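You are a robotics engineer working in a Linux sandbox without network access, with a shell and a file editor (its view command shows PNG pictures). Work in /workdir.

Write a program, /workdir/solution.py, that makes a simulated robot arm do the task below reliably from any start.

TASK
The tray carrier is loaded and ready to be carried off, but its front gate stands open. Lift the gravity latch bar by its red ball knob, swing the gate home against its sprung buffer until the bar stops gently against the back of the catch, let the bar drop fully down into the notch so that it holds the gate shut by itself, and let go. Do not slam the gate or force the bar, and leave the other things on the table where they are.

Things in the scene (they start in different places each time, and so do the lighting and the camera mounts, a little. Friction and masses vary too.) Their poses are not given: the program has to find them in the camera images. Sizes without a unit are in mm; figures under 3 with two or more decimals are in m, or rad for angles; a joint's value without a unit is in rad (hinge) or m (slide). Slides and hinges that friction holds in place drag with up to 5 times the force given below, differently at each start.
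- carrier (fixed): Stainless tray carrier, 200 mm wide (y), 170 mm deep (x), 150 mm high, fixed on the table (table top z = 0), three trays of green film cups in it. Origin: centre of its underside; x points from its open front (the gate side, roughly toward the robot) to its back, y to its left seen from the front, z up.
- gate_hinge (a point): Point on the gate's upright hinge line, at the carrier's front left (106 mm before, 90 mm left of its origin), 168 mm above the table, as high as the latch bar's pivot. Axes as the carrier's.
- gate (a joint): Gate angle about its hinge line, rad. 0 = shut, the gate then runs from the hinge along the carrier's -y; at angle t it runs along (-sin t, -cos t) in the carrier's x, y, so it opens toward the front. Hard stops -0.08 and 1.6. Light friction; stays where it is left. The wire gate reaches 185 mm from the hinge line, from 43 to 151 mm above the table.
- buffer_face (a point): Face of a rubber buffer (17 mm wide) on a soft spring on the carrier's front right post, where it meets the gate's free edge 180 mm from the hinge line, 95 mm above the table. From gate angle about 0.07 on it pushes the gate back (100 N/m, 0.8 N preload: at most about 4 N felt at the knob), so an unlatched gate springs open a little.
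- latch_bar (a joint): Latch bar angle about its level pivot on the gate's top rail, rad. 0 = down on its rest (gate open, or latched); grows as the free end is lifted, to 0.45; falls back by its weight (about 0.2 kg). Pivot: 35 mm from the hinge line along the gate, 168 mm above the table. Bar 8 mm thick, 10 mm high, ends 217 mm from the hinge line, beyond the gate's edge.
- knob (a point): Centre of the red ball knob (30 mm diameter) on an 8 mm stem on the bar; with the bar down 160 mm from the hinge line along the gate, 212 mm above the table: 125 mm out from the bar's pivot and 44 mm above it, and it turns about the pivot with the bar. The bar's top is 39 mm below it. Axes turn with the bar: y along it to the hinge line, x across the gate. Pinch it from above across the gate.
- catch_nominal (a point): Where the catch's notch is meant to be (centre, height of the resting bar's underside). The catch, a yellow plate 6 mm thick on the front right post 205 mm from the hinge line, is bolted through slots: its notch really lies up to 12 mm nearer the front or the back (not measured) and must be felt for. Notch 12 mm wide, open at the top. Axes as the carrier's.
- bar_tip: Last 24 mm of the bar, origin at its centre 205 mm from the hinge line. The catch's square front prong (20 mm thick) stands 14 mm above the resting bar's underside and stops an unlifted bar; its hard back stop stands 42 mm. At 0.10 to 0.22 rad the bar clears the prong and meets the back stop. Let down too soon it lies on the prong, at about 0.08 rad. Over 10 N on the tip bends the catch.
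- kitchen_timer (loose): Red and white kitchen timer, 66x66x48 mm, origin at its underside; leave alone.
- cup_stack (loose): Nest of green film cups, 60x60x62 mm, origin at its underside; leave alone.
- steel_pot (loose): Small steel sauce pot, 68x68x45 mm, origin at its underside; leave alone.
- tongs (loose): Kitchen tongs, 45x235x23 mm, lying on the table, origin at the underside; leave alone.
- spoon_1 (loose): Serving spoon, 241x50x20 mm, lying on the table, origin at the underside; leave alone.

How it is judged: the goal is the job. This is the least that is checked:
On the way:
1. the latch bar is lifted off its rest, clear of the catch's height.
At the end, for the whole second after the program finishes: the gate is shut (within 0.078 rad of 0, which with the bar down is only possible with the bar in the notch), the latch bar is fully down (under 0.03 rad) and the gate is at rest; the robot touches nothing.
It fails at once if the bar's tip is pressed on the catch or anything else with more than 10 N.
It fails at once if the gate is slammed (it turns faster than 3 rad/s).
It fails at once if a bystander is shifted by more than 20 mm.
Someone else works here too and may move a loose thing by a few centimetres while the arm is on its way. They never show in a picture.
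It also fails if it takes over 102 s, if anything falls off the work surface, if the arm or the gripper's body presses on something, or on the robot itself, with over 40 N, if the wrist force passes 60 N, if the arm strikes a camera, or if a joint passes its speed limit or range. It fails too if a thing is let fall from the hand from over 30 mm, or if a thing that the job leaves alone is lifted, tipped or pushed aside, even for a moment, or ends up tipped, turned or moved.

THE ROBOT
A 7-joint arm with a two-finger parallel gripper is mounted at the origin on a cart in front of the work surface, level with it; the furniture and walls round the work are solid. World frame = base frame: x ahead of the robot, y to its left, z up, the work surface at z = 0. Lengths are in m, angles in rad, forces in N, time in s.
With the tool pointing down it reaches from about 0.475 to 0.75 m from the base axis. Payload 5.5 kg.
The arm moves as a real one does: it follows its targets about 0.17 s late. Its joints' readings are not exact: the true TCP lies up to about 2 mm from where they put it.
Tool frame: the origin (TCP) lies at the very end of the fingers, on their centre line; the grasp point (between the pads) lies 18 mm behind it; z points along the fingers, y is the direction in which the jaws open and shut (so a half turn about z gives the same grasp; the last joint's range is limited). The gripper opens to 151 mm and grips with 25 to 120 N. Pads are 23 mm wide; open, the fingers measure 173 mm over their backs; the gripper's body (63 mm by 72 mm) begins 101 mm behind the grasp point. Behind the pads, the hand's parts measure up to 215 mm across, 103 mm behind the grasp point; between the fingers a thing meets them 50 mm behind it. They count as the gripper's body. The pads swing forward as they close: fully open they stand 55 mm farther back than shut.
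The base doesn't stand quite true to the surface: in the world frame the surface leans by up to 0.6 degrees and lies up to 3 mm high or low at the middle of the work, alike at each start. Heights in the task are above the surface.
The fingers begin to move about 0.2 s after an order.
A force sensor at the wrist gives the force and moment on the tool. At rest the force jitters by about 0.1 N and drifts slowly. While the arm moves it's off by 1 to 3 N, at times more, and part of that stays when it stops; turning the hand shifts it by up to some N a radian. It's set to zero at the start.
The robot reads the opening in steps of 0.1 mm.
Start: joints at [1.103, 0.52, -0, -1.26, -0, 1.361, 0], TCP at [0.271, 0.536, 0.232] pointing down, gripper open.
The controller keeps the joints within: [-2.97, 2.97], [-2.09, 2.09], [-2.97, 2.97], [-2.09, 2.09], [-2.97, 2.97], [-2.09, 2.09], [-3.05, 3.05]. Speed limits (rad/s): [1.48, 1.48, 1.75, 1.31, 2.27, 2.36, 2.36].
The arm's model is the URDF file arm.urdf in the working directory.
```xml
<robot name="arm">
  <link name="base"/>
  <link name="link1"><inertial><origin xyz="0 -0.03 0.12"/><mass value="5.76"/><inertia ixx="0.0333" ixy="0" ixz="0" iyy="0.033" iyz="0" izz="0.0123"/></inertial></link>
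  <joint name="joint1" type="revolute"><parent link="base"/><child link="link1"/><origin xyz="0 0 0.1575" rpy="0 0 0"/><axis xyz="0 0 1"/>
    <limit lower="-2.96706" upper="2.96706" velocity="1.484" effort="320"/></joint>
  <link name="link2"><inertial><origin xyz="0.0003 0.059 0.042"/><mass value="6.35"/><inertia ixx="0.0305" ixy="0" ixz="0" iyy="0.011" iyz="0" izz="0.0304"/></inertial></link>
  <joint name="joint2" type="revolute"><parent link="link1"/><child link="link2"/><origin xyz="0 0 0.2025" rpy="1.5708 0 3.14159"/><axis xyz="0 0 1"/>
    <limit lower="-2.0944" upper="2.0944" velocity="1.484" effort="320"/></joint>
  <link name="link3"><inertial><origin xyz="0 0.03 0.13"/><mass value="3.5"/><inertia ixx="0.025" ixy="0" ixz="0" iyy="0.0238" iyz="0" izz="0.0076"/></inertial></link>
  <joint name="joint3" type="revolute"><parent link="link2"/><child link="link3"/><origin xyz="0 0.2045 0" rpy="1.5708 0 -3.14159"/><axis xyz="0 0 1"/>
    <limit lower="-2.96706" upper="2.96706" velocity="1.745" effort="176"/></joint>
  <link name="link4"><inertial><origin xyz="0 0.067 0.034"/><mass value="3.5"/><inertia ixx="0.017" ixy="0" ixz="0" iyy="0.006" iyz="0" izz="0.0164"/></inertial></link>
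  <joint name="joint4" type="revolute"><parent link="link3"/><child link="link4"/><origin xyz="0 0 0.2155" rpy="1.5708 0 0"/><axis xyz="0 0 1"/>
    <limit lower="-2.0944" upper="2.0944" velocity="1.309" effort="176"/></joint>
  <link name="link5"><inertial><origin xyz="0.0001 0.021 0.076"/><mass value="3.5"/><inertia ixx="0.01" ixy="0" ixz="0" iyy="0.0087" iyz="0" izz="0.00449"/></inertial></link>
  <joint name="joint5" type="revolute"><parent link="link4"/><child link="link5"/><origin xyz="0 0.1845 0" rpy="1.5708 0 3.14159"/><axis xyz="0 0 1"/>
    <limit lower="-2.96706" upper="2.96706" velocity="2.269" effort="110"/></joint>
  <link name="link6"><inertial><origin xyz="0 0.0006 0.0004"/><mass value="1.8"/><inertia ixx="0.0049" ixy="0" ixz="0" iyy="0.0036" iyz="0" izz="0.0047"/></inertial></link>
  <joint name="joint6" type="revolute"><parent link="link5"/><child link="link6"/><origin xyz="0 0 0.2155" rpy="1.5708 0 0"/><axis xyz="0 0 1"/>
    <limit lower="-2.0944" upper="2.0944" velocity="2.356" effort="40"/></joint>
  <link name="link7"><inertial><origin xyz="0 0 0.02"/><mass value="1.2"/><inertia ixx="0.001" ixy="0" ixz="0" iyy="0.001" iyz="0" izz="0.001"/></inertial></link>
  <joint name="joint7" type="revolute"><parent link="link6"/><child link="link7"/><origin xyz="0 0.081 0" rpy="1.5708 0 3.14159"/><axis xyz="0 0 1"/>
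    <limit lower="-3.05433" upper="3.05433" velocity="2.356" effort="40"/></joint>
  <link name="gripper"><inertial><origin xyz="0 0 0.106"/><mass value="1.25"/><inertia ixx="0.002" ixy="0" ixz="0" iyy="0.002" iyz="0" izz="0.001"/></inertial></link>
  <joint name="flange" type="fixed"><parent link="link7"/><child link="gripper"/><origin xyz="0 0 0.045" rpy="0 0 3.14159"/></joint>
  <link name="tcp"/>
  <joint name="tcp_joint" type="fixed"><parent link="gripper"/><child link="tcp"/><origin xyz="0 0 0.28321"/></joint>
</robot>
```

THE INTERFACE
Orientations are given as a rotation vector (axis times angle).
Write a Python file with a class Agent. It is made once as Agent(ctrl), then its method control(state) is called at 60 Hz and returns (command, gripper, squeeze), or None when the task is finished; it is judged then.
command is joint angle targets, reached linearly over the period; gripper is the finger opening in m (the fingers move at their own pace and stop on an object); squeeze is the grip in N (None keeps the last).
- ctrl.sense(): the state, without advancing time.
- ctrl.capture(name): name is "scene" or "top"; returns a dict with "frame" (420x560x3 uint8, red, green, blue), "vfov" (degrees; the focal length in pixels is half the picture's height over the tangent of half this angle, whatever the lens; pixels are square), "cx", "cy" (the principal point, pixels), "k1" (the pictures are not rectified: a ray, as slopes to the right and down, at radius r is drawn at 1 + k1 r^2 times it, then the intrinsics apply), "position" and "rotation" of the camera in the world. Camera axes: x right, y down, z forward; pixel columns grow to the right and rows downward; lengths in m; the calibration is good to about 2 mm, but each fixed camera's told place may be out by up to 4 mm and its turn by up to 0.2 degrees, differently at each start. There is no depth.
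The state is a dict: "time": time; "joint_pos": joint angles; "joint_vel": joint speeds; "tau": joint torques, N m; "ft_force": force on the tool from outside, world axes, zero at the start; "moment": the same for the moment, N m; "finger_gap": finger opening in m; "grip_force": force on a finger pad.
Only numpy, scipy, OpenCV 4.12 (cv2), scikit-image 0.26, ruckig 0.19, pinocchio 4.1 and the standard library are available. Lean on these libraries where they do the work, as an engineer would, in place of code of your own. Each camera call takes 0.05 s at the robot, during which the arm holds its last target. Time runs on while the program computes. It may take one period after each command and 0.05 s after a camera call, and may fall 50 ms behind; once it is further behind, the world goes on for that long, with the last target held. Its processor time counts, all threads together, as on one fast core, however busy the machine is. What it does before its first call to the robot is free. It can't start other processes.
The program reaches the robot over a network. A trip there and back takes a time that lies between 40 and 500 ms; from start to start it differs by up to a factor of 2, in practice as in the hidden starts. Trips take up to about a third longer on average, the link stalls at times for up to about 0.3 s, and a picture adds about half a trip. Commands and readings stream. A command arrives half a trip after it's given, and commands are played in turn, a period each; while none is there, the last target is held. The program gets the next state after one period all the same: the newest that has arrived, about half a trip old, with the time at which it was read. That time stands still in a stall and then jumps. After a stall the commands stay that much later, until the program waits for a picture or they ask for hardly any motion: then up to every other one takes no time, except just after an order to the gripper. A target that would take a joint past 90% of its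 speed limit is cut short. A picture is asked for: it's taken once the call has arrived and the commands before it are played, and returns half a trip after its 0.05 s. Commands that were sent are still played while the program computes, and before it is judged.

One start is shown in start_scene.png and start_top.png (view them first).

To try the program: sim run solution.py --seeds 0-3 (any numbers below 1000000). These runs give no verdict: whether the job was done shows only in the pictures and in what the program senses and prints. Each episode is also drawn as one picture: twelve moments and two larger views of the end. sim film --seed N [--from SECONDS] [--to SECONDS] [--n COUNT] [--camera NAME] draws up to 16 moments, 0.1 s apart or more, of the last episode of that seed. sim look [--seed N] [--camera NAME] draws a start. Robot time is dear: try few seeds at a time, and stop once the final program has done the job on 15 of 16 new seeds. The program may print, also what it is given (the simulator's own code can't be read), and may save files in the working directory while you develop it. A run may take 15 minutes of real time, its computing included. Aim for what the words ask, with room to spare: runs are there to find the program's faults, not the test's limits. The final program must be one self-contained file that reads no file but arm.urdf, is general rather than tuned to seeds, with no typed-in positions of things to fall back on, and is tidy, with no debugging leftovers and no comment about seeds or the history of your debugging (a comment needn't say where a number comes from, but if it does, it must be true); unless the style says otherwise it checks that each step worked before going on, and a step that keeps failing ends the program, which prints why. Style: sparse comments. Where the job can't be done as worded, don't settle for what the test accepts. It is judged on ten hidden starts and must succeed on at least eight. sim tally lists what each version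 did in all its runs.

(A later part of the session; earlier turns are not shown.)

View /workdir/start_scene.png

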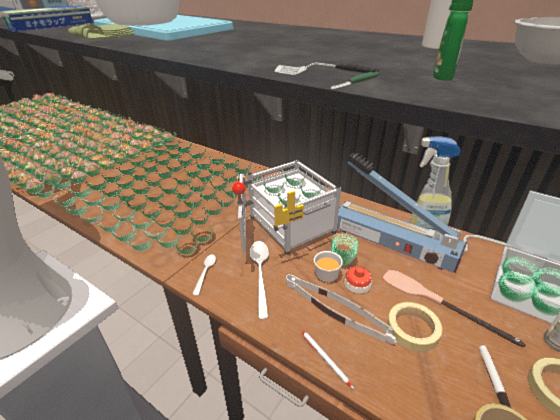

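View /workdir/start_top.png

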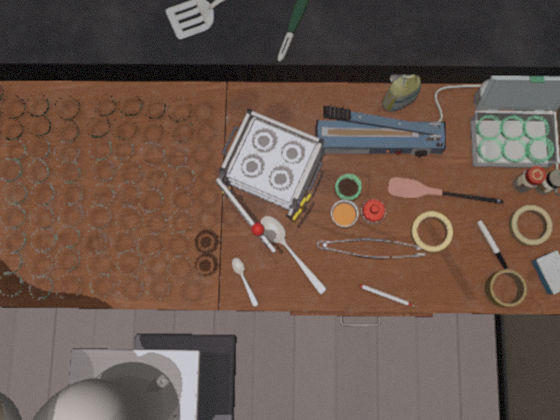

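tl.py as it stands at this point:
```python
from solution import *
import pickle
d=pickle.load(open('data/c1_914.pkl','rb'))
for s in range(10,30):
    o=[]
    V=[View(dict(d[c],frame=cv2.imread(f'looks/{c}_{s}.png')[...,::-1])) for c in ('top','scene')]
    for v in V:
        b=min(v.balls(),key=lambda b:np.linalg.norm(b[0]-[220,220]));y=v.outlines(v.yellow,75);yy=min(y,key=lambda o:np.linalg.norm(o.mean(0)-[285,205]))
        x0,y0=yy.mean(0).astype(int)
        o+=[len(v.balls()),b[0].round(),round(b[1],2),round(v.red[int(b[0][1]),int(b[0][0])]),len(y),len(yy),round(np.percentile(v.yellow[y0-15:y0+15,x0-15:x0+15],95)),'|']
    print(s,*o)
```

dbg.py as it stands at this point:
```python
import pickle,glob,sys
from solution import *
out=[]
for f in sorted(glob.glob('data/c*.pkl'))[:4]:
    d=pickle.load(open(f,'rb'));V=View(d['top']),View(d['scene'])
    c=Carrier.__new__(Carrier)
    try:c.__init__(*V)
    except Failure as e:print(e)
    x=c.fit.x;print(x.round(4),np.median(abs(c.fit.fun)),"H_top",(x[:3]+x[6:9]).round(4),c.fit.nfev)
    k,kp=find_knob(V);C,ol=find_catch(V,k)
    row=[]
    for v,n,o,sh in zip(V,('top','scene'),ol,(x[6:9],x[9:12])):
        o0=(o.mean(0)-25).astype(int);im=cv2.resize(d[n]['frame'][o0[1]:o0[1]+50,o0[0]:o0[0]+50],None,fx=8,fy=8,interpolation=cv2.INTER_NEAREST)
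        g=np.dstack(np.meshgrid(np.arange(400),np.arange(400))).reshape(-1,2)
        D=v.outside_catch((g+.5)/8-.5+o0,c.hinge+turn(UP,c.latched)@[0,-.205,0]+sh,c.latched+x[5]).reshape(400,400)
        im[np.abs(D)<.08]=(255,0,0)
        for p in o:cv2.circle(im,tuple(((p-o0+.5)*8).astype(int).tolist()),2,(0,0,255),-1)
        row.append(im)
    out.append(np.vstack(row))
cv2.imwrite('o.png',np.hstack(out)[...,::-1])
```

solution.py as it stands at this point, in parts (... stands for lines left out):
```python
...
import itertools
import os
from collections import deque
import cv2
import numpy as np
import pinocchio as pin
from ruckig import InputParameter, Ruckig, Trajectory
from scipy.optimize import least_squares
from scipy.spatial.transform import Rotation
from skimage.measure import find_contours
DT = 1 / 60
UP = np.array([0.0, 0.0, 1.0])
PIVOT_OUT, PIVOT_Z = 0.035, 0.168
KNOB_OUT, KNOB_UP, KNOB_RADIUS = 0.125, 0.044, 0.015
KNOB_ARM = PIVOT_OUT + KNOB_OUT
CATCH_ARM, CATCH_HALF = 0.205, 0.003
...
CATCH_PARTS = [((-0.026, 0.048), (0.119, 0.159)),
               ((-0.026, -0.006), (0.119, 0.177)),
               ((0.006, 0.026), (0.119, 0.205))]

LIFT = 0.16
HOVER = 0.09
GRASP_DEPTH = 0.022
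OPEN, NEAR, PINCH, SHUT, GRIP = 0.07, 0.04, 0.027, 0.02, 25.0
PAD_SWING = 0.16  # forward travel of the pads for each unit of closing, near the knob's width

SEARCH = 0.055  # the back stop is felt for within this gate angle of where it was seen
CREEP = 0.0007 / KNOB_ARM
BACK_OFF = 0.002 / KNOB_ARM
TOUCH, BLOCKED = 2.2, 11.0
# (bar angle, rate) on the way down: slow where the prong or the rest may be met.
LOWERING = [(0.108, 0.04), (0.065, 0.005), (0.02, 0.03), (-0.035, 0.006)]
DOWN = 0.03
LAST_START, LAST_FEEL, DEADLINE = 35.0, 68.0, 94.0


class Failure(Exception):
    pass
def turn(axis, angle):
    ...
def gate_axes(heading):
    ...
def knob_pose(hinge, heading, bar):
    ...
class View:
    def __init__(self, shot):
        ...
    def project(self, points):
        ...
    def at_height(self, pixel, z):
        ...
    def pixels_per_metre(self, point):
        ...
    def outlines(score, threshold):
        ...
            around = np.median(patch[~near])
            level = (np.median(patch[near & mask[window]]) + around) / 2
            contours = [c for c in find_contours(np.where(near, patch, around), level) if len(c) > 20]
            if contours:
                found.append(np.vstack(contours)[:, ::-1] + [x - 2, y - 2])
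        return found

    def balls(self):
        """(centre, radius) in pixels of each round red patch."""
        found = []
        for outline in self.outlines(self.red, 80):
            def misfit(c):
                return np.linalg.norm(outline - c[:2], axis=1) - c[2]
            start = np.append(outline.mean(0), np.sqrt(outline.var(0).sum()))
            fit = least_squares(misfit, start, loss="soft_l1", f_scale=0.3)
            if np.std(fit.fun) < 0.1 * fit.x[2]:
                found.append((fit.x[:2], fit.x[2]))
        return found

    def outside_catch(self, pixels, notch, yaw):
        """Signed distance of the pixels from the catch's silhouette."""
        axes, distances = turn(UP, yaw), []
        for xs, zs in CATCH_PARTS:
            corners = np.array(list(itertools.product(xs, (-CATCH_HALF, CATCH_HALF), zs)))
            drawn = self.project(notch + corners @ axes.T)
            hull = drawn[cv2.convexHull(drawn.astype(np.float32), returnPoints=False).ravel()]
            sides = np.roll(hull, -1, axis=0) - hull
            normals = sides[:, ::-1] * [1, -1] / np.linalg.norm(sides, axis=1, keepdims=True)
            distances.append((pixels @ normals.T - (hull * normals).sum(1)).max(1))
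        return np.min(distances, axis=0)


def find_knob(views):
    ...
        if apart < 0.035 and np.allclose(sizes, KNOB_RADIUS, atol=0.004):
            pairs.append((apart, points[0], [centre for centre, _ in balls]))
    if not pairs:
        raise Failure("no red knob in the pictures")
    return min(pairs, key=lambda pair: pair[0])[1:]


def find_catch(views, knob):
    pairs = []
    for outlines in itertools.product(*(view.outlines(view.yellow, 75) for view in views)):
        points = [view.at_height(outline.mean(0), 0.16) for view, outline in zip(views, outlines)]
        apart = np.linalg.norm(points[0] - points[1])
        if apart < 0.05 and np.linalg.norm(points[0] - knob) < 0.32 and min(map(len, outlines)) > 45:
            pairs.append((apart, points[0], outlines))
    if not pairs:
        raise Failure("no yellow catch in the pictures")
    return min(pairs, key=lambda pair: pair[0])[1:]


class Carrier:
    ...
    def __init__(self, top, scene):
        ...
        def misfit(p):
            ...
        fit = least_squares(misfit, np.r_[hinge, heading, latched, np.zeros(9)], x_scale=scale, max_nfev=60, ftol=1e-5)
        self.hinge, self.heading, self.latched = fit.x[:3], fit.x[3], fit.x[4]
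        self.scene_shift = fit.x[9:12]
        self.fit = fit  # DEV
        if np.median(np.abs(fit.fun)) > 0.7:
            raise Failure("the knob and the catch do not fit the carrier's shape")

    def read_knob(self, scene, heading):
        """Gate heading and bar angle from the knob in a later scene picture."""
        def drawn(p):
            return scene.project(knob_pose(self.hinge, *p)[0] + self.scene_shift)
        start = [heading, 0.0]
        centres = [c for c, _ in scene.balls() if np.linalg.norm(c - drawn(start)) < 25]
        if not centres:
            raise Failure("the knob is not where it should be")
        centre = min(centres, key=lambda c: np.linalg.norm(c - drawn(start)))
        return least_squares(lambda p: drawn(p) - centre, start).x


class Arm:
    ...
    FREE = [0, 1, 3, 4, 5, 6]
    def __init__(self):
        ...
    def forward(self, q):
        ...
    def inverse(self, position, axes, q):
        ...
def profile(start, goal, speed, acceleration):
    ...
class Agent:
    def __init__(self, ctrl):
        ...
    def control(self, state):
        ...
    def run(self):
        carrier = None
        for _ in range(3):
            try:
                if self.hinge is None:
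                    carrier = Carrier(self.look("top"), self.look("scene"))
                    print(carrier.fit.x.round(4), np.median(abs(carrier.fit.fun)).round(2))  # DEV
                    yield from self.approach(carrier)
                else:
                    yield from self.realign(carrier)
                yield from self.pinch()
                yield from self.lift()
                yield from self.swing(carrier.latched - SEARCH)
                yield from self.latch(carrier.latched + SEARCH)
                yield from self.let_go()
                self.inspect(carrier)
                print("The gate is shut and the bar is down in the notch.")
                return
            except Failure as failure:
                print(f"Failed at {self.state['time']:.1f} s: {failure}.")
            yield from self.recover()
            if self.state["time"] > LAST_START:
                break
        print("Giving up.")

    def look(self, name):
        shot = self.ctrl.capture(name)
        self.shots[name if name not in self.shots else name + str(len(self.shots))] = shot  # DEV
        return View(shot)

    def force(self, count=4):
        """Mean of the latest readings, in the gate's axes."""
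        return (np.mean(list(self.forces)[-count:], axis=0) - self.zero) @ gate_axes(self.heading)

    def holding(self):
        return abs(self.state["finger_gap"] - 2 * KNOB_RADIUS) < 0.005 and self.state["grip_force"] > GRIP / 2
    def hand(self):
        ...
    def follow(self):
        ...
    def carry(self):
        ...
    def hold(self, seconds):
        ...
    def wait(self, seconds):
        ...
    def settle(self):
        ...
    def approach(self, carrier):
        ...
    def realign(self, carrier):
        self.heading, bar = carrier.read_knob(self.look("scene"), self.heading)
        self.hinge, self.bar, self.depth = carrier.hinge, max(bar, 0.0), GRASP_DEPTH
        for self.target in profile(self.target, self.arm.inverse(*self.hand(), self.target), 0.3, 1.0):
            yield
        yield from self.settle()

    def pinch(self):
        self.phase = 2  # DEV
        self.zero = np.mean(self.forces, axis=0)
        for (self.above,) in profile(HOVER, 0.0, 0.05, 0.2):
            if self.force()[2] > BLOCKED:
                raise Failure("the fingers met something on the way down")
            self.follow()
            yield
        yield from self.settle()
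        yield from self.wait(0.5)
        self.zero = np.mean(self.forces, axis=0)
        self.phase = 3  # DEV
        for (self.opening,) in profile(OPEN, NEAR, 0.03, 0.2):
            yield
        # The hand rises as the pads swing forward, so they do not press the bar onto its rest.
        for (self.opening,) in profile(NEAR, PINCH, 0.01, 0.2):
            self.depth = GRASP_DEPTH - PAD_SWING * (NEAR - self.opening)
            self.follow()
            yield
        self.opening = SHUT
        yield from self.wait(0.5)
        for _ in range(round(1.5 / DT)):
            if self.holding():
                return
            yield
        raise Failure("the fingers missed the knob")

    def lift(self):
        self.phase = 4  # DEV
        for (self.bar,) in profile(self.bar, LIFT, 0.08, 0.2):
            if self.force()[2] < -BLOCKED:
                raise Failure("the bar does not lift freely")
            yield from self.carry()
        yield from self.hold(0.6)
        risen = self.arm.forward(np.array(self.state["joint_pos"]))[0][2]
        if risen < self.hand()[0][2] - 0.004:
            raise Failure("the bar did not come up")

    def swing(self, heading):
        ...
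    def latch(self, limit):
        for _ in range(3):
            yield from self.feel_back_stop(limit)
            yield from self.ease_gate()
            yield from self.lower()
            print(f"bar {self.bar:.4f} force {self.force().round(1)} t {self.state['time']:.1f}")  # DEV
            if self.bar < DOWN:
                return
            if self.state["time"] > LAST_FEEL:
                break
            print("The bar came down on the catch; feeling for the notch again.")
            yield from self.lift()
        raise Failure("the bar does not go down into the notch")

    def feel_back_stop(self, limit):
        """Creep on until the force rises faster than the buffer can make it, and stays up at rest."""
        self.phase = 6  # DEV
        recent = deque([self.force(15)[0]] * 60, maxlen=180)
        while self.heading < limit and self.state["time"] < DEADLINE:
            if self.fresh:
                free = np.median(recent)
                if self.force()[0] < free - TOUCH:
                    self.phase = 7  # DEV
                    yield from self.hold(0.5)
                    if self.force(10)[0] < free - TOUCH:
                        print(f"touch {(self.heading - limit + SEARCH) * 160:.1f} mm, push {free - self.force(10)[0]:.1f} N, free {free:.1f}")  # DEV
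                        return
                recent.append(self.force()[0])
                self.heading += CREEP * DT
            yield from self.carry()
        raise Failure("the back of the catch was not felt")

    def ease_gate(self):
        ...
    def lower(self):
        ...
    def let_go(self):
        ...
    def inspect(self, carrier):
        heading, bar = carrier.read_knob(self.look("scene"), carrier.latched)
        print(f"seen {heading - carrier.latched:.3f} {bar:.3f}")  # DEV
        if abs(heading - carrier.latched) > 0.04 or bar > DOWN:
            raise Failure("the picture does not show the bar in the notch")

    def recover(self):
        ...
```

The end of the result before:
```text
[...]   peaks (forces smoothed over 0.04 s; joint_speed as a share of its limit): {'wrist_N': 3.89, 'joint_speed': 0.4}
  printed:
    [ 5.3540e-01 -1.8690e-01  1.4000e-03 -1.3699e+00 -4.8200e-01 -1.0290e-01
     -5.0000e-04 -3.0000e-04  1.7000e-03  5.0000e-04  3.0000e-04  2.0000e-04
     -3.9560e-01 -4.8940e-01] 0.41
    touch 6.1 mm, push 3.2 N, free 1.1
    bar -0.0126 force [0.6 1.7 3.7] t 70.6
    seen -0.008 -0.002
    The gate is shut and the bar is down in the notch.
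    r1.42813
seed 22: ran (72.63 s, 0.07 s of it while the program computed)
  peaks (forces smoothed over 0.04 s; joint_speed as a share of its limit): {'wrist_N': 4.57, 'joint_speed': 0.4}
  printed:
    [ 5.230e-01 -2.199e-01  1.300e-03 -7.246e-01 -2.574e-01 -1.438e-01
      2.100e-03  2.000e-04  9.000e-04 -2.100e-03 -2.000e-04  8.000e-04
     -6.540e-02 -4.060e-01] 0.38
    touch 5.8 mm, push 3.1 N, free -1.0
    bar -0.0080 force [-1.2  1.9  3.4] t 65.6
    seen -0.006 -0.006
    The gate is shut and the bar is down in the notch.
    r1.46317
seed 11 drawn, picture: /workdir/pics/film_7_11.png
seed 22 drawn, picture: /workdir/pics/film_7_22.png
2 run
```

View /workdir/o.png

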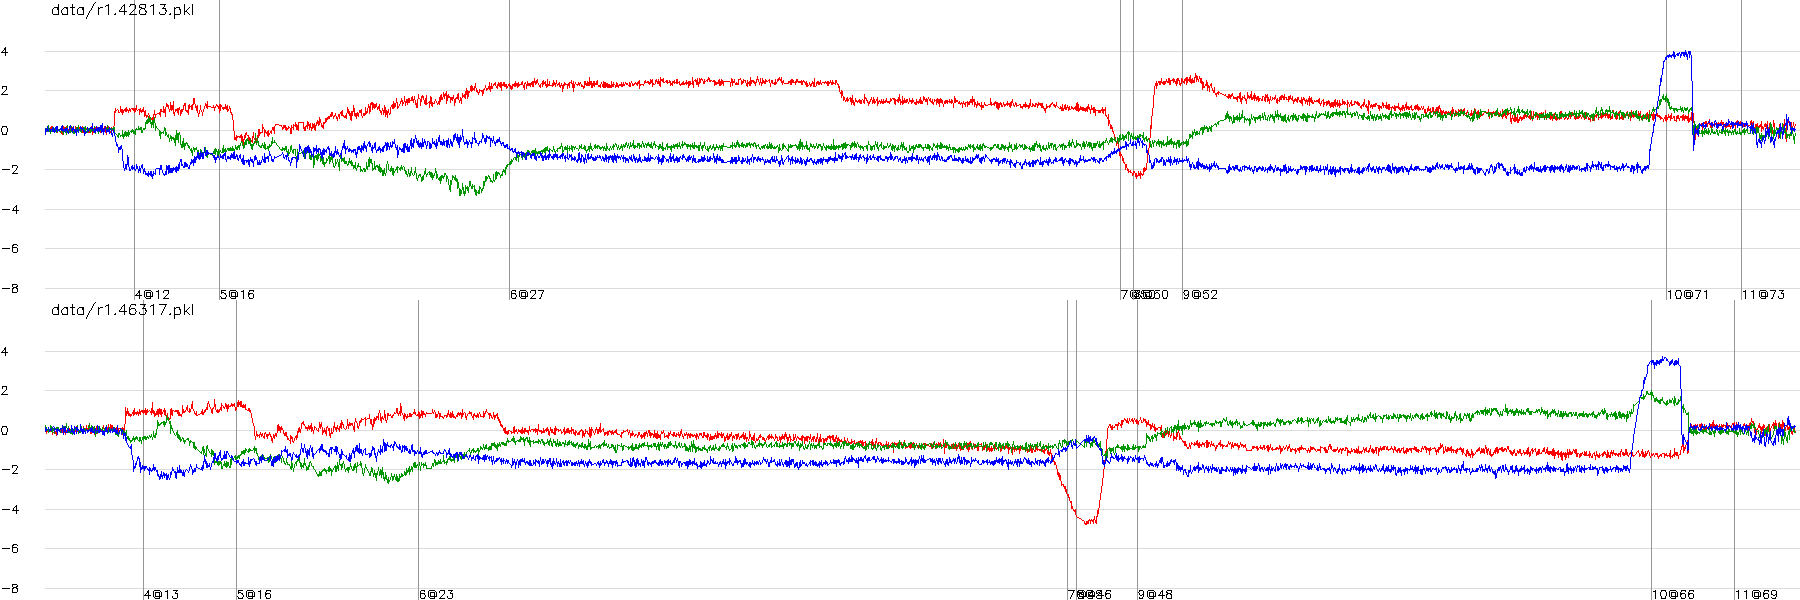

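```bash
cd /workdir; python3 - <<'E'
s=open('solution.py').read()
a=s.index('    def balls');b=s.index('    def outside_catch')
s=s[:a]+'''    def balls(self):
        """(centre, radius) in pixels of each round red patch; a finger may hide part of it."""
        found = []
        for outline in self.outlines(self.red, 80):
            centre, radius = cv2.minEnclosingCircle(outline.astype(np.float32))
            fit = least_squares(lambda c: np.linalg.norm(outline - c[:2], axis=1) - c[2],
                                [*centre, radius], loss="arctan", f_scale=0.5)
            if np.mean(np.abs(fit.fun) < 0.5) > 0.5:
                found.append((fit.x[:2], fit.x[2]))
        return found

'''+s[b:]
a=s.index('    def read_knob');b=s.index('class Arm')
s=s[:a]+'''    def read_knob(self, scene, heading, bar):
        """Gate heading and bar angle near the given ones, from a later scene picture; None if the knob is hidden."""
        def drawn(angles):
            return scene.project(knob_pose(self.hinge, *angles)[0] + self.scene_shift)

        size = KNOB_RADIUS * scene.pixels_per_metre(knob_pose(self.hinge, heading, bar)[0])
        for centre, radius in scene.balls():
            if np.linalg.norm(centre - drawn([heading, bar])) < 4 * size and abs(radius / size - 1) < 0.2:
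                return least_squares(lambda angles: drawn(angles) - centre, [heading, bar]).x
        return None


'''+s[b:]
s=s.replace('''                yield from self.swing(carrier.latched - SEARCH)
                yield from self.latch(carrier.latched + SEARCH)
''','''                self.gate_lag(carrier)
                yield from self.swing(carrier.latched - STAND_OFF)
                lag = self.gate_lag(carrier)
                if lag is not None:
                    yield from self.swing(carrier.latched + lag - FEEL_FROM)
                self.ref = carrier.latched + (lag or 0)  # DEV
                yield from self.latch(carrier.latched + (lag or 0) + STAND_OFF)
''')
s=s.replace("SEARCH = 0.055  # the back stop is felt for within this gate angle of where it was seen\n","STAND_OFF, FEEL_FROM = 0.07, 0.025  # gate angles short of where the notch was seen\n").replace("self.heading - limit + SEARCH","self.heading - self.ref")
s=s.replace('''        self.heading, bar = carrier.read_knob(self.look("scene"), self.heading)
''','''        self.heading, bar = self.free_knob(carrier)
''')
s=s.replace('''        heading, bar = carrier.read_knob(self.look("scene"), carrier.latched)
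''','''        heading, bar = self.free_knob(carrier)
''')
s=s.replace('''    def force(self''','''    def free_knob(self, carrier):
        for _ in range(3):
            seen = carrier.read_knob(self.look("scene"), self.heading, 0.0)
            if seen is not None:
                return seen
        raise Failure("the knob is not to be seen where it was left")

    def gate_lag(self, carrier):
        """Check that the bar is up; return how far the gate lags the hand's heading, None if the knob is hidden."""
        seen = carrier.read_knob(self.look("scene"), self.heading, self.bar)
        print("in hand", None if seen is None else (np.array([self.heading, self.bar]) - seen).round(3))  # DEV
        if seen is None or abs(self.heading - seen[0]) > STAND_OFF:
            return None
        if abs(seen[1] - LIFT) > 0.05:
            raise Failure("the picture does not show the bar at the height to pass the prong")
        return self.heading - seen[0]

    def force(self''')
s=s.replace('''        risen = self.arm.forward(np.array(self.state["joint_pos"]))[0][2]
        if risen < self.hand()[0][2] - 0.004:
            raise Failure("the bar did not come up")
''','')
s=s.replace('''    def pinch(self):
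        self.phase = 2  # DEV
''','''    def pinch(self):
        self.phase = 2  # DEV
        yield from self.wait(0.3)
''')
open('solution.py','w').write(s)
E
cat > t2.py <<'E'
from solution import *
import pickle
d=pickle.load(open('data/r1.4338.pkl','rb'));c=Carrier(View(d['top']),View(d['scene']));print(c.heading,c.latched)
ks=[k for k in d if k.startswith('scene')]
for k,h in zip(ks,[c.heading]*4+[c.latched-.04,c.latched-.008,c.latched]):
    v=View(d[k]);print(k,c.read_knob(v,h,.08)-[h,0],[(a.round(1),round(b,2)) for a,b in v.balls()])
E
python3 t2.py; python3 tl.py | cut -c1-90; sim run solution.py --seeds 12,20,23,28 | grep -v drawn; python3 pl.py $(ls -t data/r*.pkl | head -4)
```

View /workdir/o.png

```text
-1.170437444330959 -0.4120275724170857
scene [0.00095287 0.00756037] [(array([207.8, 183. ]), np.float64(6.52)), (array([562.4, 294.9]), np.float64(8.57))]
scene2 [0.00106771 0.00364171] [(array([207.8, 183.2]), np.float64(6.45)), (array([562.3, 294.9]), np.float64(8.53))]
scene3 [ 0.00436669 -0.00024796] [(array([208.1, 183.5]), np.float64(6.41)), (array([562.4, 294.9]), np.float64(8.57))]
scene4 [0.00810998 0.15922063] [(array([208.2, 174.2]), np.float64(6.66)), (array([562.3, 294.9]), np.float64(8.57))]
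scene5 [0.01124797 0.154826  ] [(array([255. , 168.4]), np.float64(6.39)), (array([562.3, 294.9]), np.float64(8.52))]
scene6 [0.01006348 0.15512626] [(array([256.8, 167.8]), np.float64(6.44)), (array([562.3, 294.9]), np.float64(8.53))]
scene7 [-0.00510401 -0.00144778] [(array([258.8, 176.6]), np.float64(6.21)), (array([562.1, 294.9]), np.float64(8.4))]
10 2 [237. 232.] 6.49 140 1 97 119 | 2 [219. 185.] 6.41 170 3 208 190 |
11 2 [213. 260.] 6.55 148 1 103 117 | 2 [195. 188.] 6.37 152 1 214 154 |
12 2 [242. 242.] 6.37 142 1 92 128 | 2 [216. 189.] 6.02 128 2 169 129 |
13 2 [237. 225.] 6.61 140 1 101 101 | 2 [211. 178.] 6.48 188 2 222 136 |
14 2 [258. 244.] 6.57 166 1 95 119 | 3 [224. 202.] 6.65 178 1 204 150 |
15 2 [221. 232.] 6.48 122 1 98 115 | 1 [199. 183.] 6.19 201 2 218 179 |
16 2 [212. 245.] 6.48 144 1 100 125 | 2 [190. 183.] 6.03 196 2 217 141 |
17 2 [240. 235.] 6.55 128 1 96 103 | 1 [213. 189.] 6.4 204 3 218 157 |
18 2 [228. 237.] 6.53 139 1 99 121 | 1 [206. 197.] 6.36 168 3 228 143 |
19 2 [240. 253.] 6.27 129 1 92 109 | 2 [211. 200.] 6.43 172 2 211 149 |
20 2 [234. 253.] 6.5 144 1 99 118 | 2 [200. 196.] 6.59 186 2 218 255 |
21 2 [205. 247.] 6.35 136 1 92 106 | 2 [200. 182.] 6.14 186 3 216 164 |
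22 2 [270. 243.] 6.29 138 1 94 126 | 1 [237. 197.] 6.35 175 2 228 111 |
23 2 [248. 237.] 6.42 143 1 95 111 | 2 [228. 189.] 6.52 143 3 199 160 |
24 2 [242. 247.] 6.45 130 1 92 103 | 3 [196. 202.] 6.65 188 2 226 132 |
25 2 [247. 237.] 6.65 147 1 100 102 | 1 [225. 203.] 6.48 162 2 234 143 |
26 2 [250. 245.] 6.46 143 1 90 99 | 2 [219. 196.] 6.63 192 2 194 142 |
27 2 [243. 228.] 6.31 156 1 96 110 | 3 [222. 187.] 6.51 198 4 216 167 |
28 2 [210. 241.] 6.63 153 1 103 114 | 1 [195. 186.] 6.24 163 2 223 104 |
29 2 [251. 248.] 6.54 161 1 98 111 | 3 [215. 202.] 6.52 207 3 229 155 |
seed 12: ran (71.45 s, 0.14 s of it while the program computed)
  peaks (forces smoothed over 0.04 s; joint_speed as a share of its limit): {'wrist_N': 5.9, 'joint_speed': 0.4}
  printed:
    [ 5.408e-01 -2.098e-01  2.700e-03 -1.044e+00 -2.025e-01 -1.465e-01
      1.900e-03  3.400e-03 -2.000e-04 -1.900e-03 -3.400e-03  4.000e-03
     -1.448e-01 -5.364e-01] 0.61
    in hand [ 0.006 -0.002]
    in hand [0.005 0.005]
    touch 4.1 mm, push 3.6 N, free -2.3
    bar -0.0122 force [-2.4  0.8  4.2] t 64.3
    seen -0.007 -0.010
    The gate is shut and the bar is down in the notch.
    r1.46034
seed 20: ran (71.59 s, 0.16 s of it while the program computed)
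  peaks (forces smoothed over 0.04 s; joint_speed as a share of its limit): {'wrist_N': 5.3, 'joint_speed': 0.4}
  printed:
    [ 5.2330e-01 -2.0390e-01  3.4000e-03 -1.0812e+00 -3.0260e-01 -1.2880e-01
      1.8000e-03  8.0000e-04 -0.0000e+00 -1.8000e-03 -8.0000e-04  4.6000e-03
      7.8000e-02 -5.9330e-01] 0.34
    in hand [-0.019  0.007]
    in hand [0.001 0.005]
    touch 4.3 mm, push 3.9 N, free 0.3
    bar -0.0130 force [-0.   1.9  3.8] t 64.3
    seen -0.003 -0.008
    The gate is shut and the bar is down in the notch.
    r1.45270
seed 23: ran (64.31 s, 0.07 s of it while the program computed)
  peaks (forces smoothed over 0.04 s; joint_speed as a share of its limit): {'wrist_N': 8.37, 'joint_speed': 0.4}
  printed:
    [ 5.176e-01 -1.966e-01  7.000e-04 -7.706e-01 -1.483e-01 -1.961e-01
      7.000e-04 -1.700e-03  1.000e-04 -7.000e-04  1.700e-03  9.000e-04
     -6.130e-02 -4.249e-01] 0.37
    in hand [-0.005 -0.006]
    in hand [-0.007 -0.006]
    touch 1.9 mm, push 3.7 N, free -4.8
    bar -0.0094 force [-4.3  2.   4.2] t 57.1
    seen -0.010 0.000
    The gate is shut and the bar is down in the notch.
    r1.45752
seed 28: ran (65.83 s, 0.07 s of it while the program computed)
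  peaks (forces smoothed over 0.04 s; joint_speed as a share of its limit): {'wrist_N': 5.22, 'joint_speed': 0.4}
  printed:
    [ 5.6650e-01 -1.5790e-01  1.9000e-03 -1.1485e+00 -4.8840e-01 -9.8900e-02
      1.4000e-03  2.4000e-03  2.1000e-03 -1.4000e-03 -2.4000e-03  4.0000e-04
     -6.4610e-01 -4.3940e-01] 0.49
    in hand [0.023 0.002]
    in hand [0.016 0.001]
    touch 3.2 mm, push 3.5 N, free -1.5
    bar -0.0099 force [-1.8  0.3  4.1] t 59.1
    seen -0.008 -0.003
    The gate is shut and the bar is down in the notch.
    r1.43195
4 run
```

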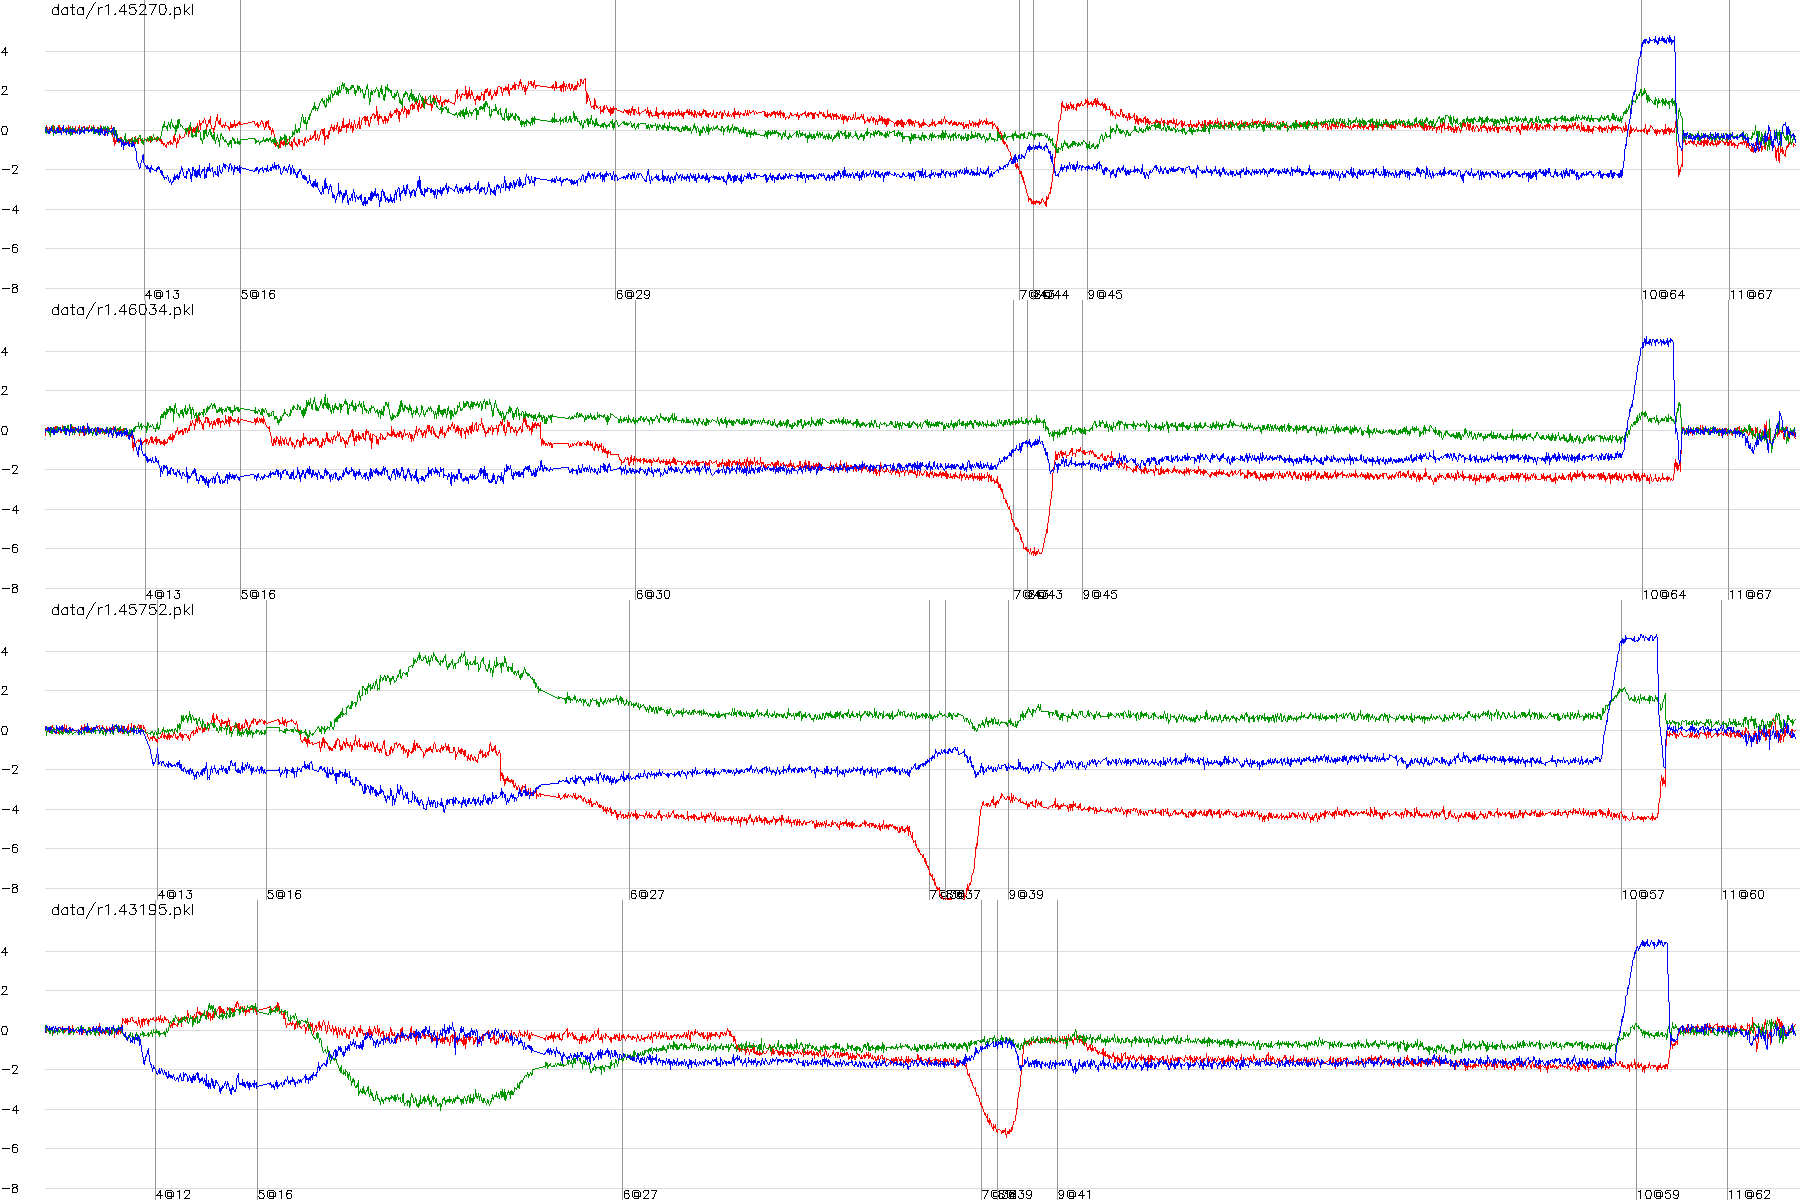

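```bash
cd /workdir; sed -i 's/view.outlines(view.yellow, 75)/view.outlines(view.yellow, 55)/; s/self.outlines(self.red, 80)/self.outlines(self.red, 72)/' solution.py
sed -i "s#sorted(glob.glob('data/c\*.pkl'))\[:4\]#['data/r1.46034.pkl','data/r1.45270.pkl','data/r1.43195.pkl','data/r1.46317.pkl']#" dbg.py; python3 dbg.py >/dev/null
cat > st.py <<'E'
from solution import *
import pickle,glob
rng=np.random.default_rng(0)
for f in sorted(glob.glob('data/*.pkl')):
    d=pickle.load(open(f,'rb'));c0=Carrier(View(d['top']),View(d['scene']));o=[f,'%.2f'%np.median(abs(c0.fit.fun))]
    for gain,haze in (((.7,.7,.7),0),((1.25,1.25,1.25),0),((1,1,1),.25),((1.12,1.05,.85),0),((.88,1,1.12),0),((1,1.1,.9),0)):
        def m(s):return View(dict(s,frame=np.clip(s['frame']*np.array(gain)*(1-haze)+haze*190+rng.normal(0,2,s['frame'].shape),0,255).astype(np.uint8)))
        try:
            c=Carrier(m(d['top']),m(d['scene']));o.append('%.1f/%+.1f/%.2f'%(np.linalg.norm(c.hinge-c0.hinge)*1e3,((c.latched-c.heading)-(c0.latched-c0.heading))*160,np.median(abs(c.fit.fun))))
        except Failure as e:o.append(str(e)[:14])
    print(*o,sep='  ')
E
python3 st.py
```

View /workdir/o.png

```text
data/c0_918.pkl  0.38  0.6/-0.3/0.36  0.3/+0.2/0.37  0.4/-0.3/0.38  no yellow catc  0.1/-0.0/0.36  0.4/+0.0/0.33
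data/c1_914.pkl  0.39  0.2/-0.1/0.43  0.2/-0.1/0.42  0.2/+0.0/0.43  0.3/+0.0/0.39  0.7/-0.3/0.42  0.3/-0.1/0.37
data/c2_915.pkl  0.38  0.1/+0.0/0.39  0.1/-0.1/0.39  0.1/+0.0/0.39  0.4/+0.0/0.37  0.2/-0.1/0.39  0.7/-0.2/0.36
data/c3_916.pkl  0.41  0.3/-0.2/0.41  0.3/+0.1/0.41  0.3/-0.2/0.39  0.2/-0.0/0.36  0.5/-0.2/0.42  0.2/-0.2/0.38
data/r1.42813.pkl  0.41  0.1/+0.1/0.43  0.1/+0.0/0.42  0.3/+0.0/0.44  0.3/-0.2/0.39  0.3/-0.1/0.42  0.3/-0.1/0.41
data/r1.43195.pkl  0.49  0.5/-0.1/0.49  0.1/-0.0/0.44  0.3/-0.0/0.48  0.5/-0.0/0.48  0.3/-0.0/0.44  0.3/-0.1/0.44
data/r1.4338.pkl  0.39  0.2/-0.1/0.43  0.2/-0.1/0.42  0.1/+0.0/0.42  0.2/-0.1/0.40  0.5/-0.2/0.42  0.1/-0.1/0.38
data/r1.45270.pkl  0.34  0.1/-0.0/0.33  0.1/+0.1/0.33  0.2/-0.1/0.33  no yellow catc  0.0/-0.1/0.32  0.1/+0.1/0.32
data/r1.45752.pkl  0.35  0.2/-0.0/0.37  0.2/+0.0/0.36  0.0/+0.0/0.37  0.2/-0.1/0.33  0.5/-0.1/0.35  0.7/-0.2/0.33
data/r1.46034.pkl  0.57  1.3/+0.7/0.57  0.9/+0.6/0.56  0.3/+0.2/0.61  1.8/+0.9/0.52  1.1/+0.8/0.52  0.4/-0.2/0.57
data/r1.46317.pkl  0.39  0.1/+0.0/0.42  0.4/+0.1/0.37  0.2/-0.0/0.42  0.4/-0.0/0.36  0.5/-0.2/0.40  0.4/-0.0/0.39
```

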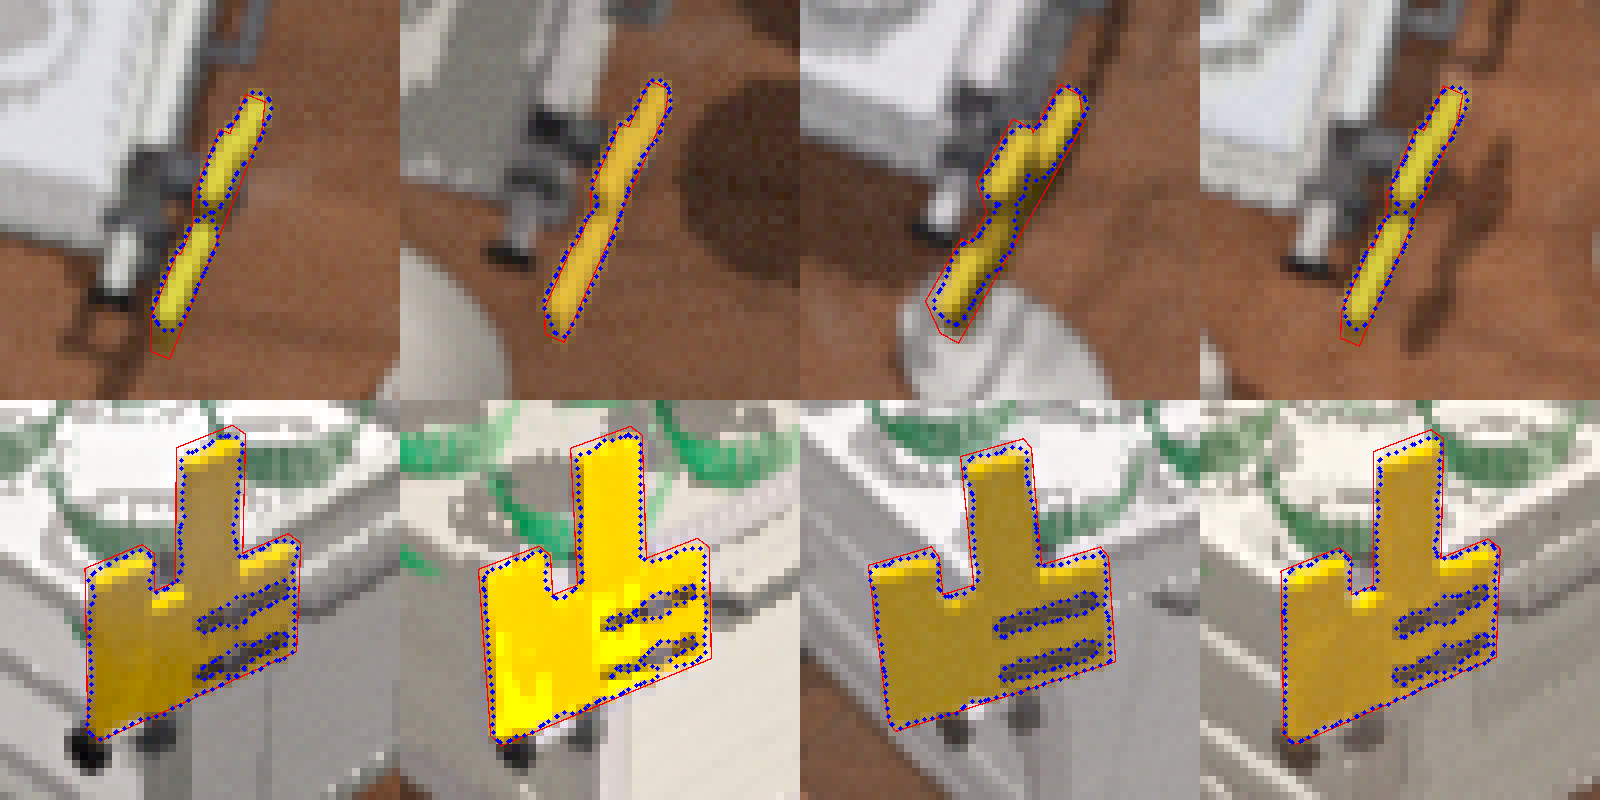

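```bash
cd /workdir; python3 - <<'E'
s=open('solution.py').read()
a=s.index('def find_catch');b=s.index('    def read_knob')
s=s[:a]+'''def find_catch(views, knob, threshold):
    pairs = []
    for outlines in itertools.product(*(view.outlines(view.yellow, threshold) for view in views)):
        points = [view.at_height(outline.mean(0), 0.16) for view, outline in zip(views, outlines)]
        apart = np.linalg.norm(points[0] - points[1])
        if apart < 0.05 and np.linalg.norm(points[0] - knob) < 0.32 and min(map(len, outlines)) > 60:
            pairs.append((apart, points[0], outlines))
    return min(pairs, key=lambda pair: pair[0])[1:] if pairs else None


def fit_carrier(views, knob, knob_pixels, catch, outlines):
    """Fits hinge (3), gate heading, latched heading, plate skew, camera errors (6) and outline swell (2)."""
    chord = (catch - knob)[:2]
    length = np.linalg.norm(chord)
    at_knob = np.arccos(np.clip((KNOB_ARM ** 2 + length ** 2 - CATCH_ARM ** 2) / (2 * KNOB_ARM * length), -1, 1))
    heading = np.arctan2(chord[1], chord[0]) + at_knob - np.pi / 2
    hinge = knob * [1, 1, 0] + KNOB_ARM * gate_axes(heading)[:, 1]
    to_hinge = hinge - catch
    latched = np.arctan2(to_hinge[1], to_hinge[0]) - np.pi / 2 - 0.05

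    def misfit(p):
        hinge, (heading, latched, skew), shifts, swell = p[:3], p[3:6], p[6:12].reshape(2, 3), p[12:]
        notch = hinge - CATCH_ARM * gate_axes(latched)[:, 1]
        ball = knob_pose(hinge, heading, 0)[0]
        rows = [shifts.ravel() / 0.0035, [hinge[2] / 0.003], swell / 0.3]
        for view, pixel, outline, shift, grown in zip(views, knob_pixels, outlines, shifts, swell):
            rows.append((view.project(ball + shift) - pixel) / 0.15)
            off = view.outside_catch(outline, notch + shift, latched + skew) - grown
            rows.append(np.arctan(off / 0.6))  # saturates on the plate's dark slots
        return np.concatenate(rows)

    scale = [0.001] * 3 + [0.01] * 3 + [0.001] * 6 + [0.3] * 2
    fit = least_squares(misfit, np.r_[hinge, heading, latched, np.zeros(9)], x_scale=scale, max_nfev=60, ftol=1e-5)
    return np.median(np.abs(fit.fun)), fit.x


class Carrier:
    """Hinge, gate and catch, from the knob and the catch's silhouette in both views."""

    def __init__(self, top, scene):
        views = (top, scene)
        knob, knob_pixels = find_knob(views)
        catches = filter(None, (find_catch(views, knob, threshold) for threshold in (55, 80)))
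        fits = [fit_carrier(views, knob, knob_pixels, *catch) for catch in catches]
        if not fits:
            raise Failure("no yellow catch in the pictures")
        misfit, best = min(fits, key=lambda fit: fit[0])
        if misfit > 0.85:
            raise Failure("the knob and the catch do not fit the carrier's shape")
        self.hinge, self.heading, self.latched, self.scene_shift = best[:3], best[3], best[4], best[9:12]
        self.misfit = misfit  # DEV

'''+s[b:]
s=s.replace("print(carrier.fit.x.round(4), np.median(abs(carrier.fit.fun)).round(2))","print(carrier.hinge.round(4), carrier.misfit.round(2))")
s=s.replace("[(0.108, 0.04), (0.065, 0.005)","[(0.1, 0.04), (0.058, 0.005)")
s=s.replace('''            if self.state["time"] > LAST_FEEL:
                break
            print("The bar came down on the catch; feeling for the notch again.")
            yield from self.lift()
''','''            print("The bar came down on the catch, not in the notch.")
            yield from self.lift()
            if self.state["time"] > LAST_FEEL:
                break
''')
s=s.replace('''        for _ in range(3):
            yield from self.feel_back_stop(limit)
''','''        for _ in range(3):
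            push = yield from self.feel_back_stop(limit)
''')
s=s.replace('''            print(f"bar {self.bar:.4f} force {self.force().round(1)} t {self.state['time']:.1f}")  # DEV
''','''            print(f"Met the back stop with {push:.1f} N at the knob; the bar came down to {self.bar:.3f} rad.")
''')
s=s.replace('''                    if self.force(10)[0] < free - TOUCH:
''','''                    push = free - self.force(10)[0]
                    if push > TOUCH:
''').replace('''free {free:.1f}")  # DEV
                        return
''','''free {free:.1f}")  # DEV
                        return push
''')
s=s.replace('''        print(f"seen {heading - carrier.latched:.3f} {bar:.3f}")  # DEV
''','''        print(f"After letting go: gate {carrier.latched - heading:.3f} rad from the notch, bar at {bar:.3f} rad.")
''')
open('solution.py','w').write(s)
open('fault1.py','w').write(s+'''
_f = Agent.feel_back_stop
def _g(self, limit):
    if not hasattr(self, "done"):
        self.done = 1
        return 0.0
    return (yield from _f(self, limit))
Agent.feel_back_stop = _g
''')
open('fault2.py','w').write(s+'''
_f = Agent.pinch
def _g(self):
    if not hasattr(self, "done"):
        self.done = 1
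        old = self.hinge
        for (d,) in profile(0.0, 0.05, 0.05, 0.3):
            self.hinge = old + d * UP
            self.follow()
            yield
    yield from _f(self)
Agent.pinch = _g
''')
E
sed -i 's/np.median(abs(c0.fit.fun))/c0.misfit/; s/np.median(abs(c.fit.fun))/c.misfit/' st.py; python3 st.py
sim run fault1.py --seeds 13 | grep -v drawn; sim run fault2.py --seeds 14 | grep -v drawn;  python3 pl.py $(ls -t data/r*.pkl | head -2)
```

View /workdir/o.png

```text
data/c0_918.pkl  0.38  0.7/-0.3/0.36  0.3/+0.1/0.37  0.4/-0.3/0.37  0.2/+0.0/0.35  0.1/-0.0/0.36  0.4/+0.0/0.33
data/c1_914.pkl  0.39  0.2/-0.1/0.43  0.2/-0.1/0.42  0.2/+0.0/0.43  0.7/+0.2/0.38  0.7/-0.3/0.42  0.3/-0.1/0.37
data/c2_915.pkl  0.38  0.1/+0.0/0.39  0.1/-0.1/0.39  0.1/+0.0/0.39  0.4/+0.0/0.37  0.2/-0.1/0.39  0.7/-0.2/0.36
data/c3_916.pkl  0.40  0.2/-0.0/0.41  0.5/+0.3/0.41  0.1/+0.0/0.36  0.1/+0.2/0.36  0.5/-0.2/0.40  0.1/-0.0/0.37
data/r1.42813.pkl  0.41  0.2/+0.2/0.43  0.1/+0.1/0.42  0.3/+0.0/0.43  0.3/-0.1/0.39  0.3/+0.0/0.42  0.3/-0.0/0.41
data/r1.43195.pkl  0.48  0.4/-0.1/0.49  0.1/+0.0/0.44  0.3/+0.0/0.48  0.4/-0.1/0.48  0.3/+0.0/0.44  0.3/-0.0/0.44
data/r1.4338.pkl  0.39  0.2/-0.1/0.43  0.2/-0.1/0.42  0.1/+0.0/0.42  0.2/-0.1/0.40  0.5/-0.2/0.42  0.1/-0.1/0.38
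data/r1.45270.pkl  0.34  0.1/-0.1/0.33  0.2/+0.2/0.33  0.2/-0.2/0.33  0.3/+0.2/0.37  0.0/-0.0/0.31  0.1/+0.1/0.32
data/r1.45752.pkl  0.35  0.4/-0.1/0.35  0.2/+0.0/0.36  0.2/-0.1/0.36  0.2/-0.1/0.33  0.5/-0.1/0.35  0.7/-0.2/0.33
data/r1.46034.pkl  0.57  0.5/+1.2/0.54  1.2/+0.8/0.55  0.3/+0.2/0.61  1.8/+0.9/0.52  1.1/+0.8/0.52  0.4/-0.2/0.57
data/r1.46317.pkl  0.38  0.1/+0.0/0.42  0.4/+0.1/0.37  0.2/-0.0/0.42  0.3/-0.0/0.36  0.6/-0.2/0.39  0.4/-0.0/0.39
seed 13: ran (77.28 s, 0.16 s of it while the program computed)
  peaks (forces smoothed over 0.04 s; joint_speed as a share of its limit): {'wrist_N': 6.23, 'joint_speed': 0.4}
  printed:
    [ 0.5503 -0.1576  0.002 ] 0.42
    in hand [ 0.003 -0.004]
    in hand [-0.007 -0.003]
    Met the back stop with 0.0 N at the knob; the bar came down to 0.078 rad.
    The bar came down on the catch, not in the notch.
    touch 3.5 mm, push 3.4 N, free -2.9
    Met the back stop with 3.4 N at the knob; the bar came down to -0.007 rad.
    After letting go: gate 0.006 rad from the notch, bar at -0.003 rad.
    The gate is shut and the bar is down in the notch.
    r1.43570
1 run
seed 14: ran (80.18 s, 0.22 s of it while the program computed)
  peaks (forces smoothed over 0.04 s; joint_speed as a share of its limit): {'wrist_N': 7.16, 'joint_speed': 0.4}
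  printed:
    [ 0.5362 -0.2097  0.002 ] 0.37
    Failed at 15.8 s: the fingers missed the knob.
    in hand [0.026 0.   ]
    in hand [ 0.017 -0.   ]
    touch 2.7 mm, push 3.3 N, free -3.4
    Met the back stop with 3.3 N at the knob; the bar came down to -0.005 rad.
    After letting go: gate 0.007 rad from the notch, bar at -0.003 rad.
    The gate is shut and the bar is down in the notch.
    r1.42796
1 run
```

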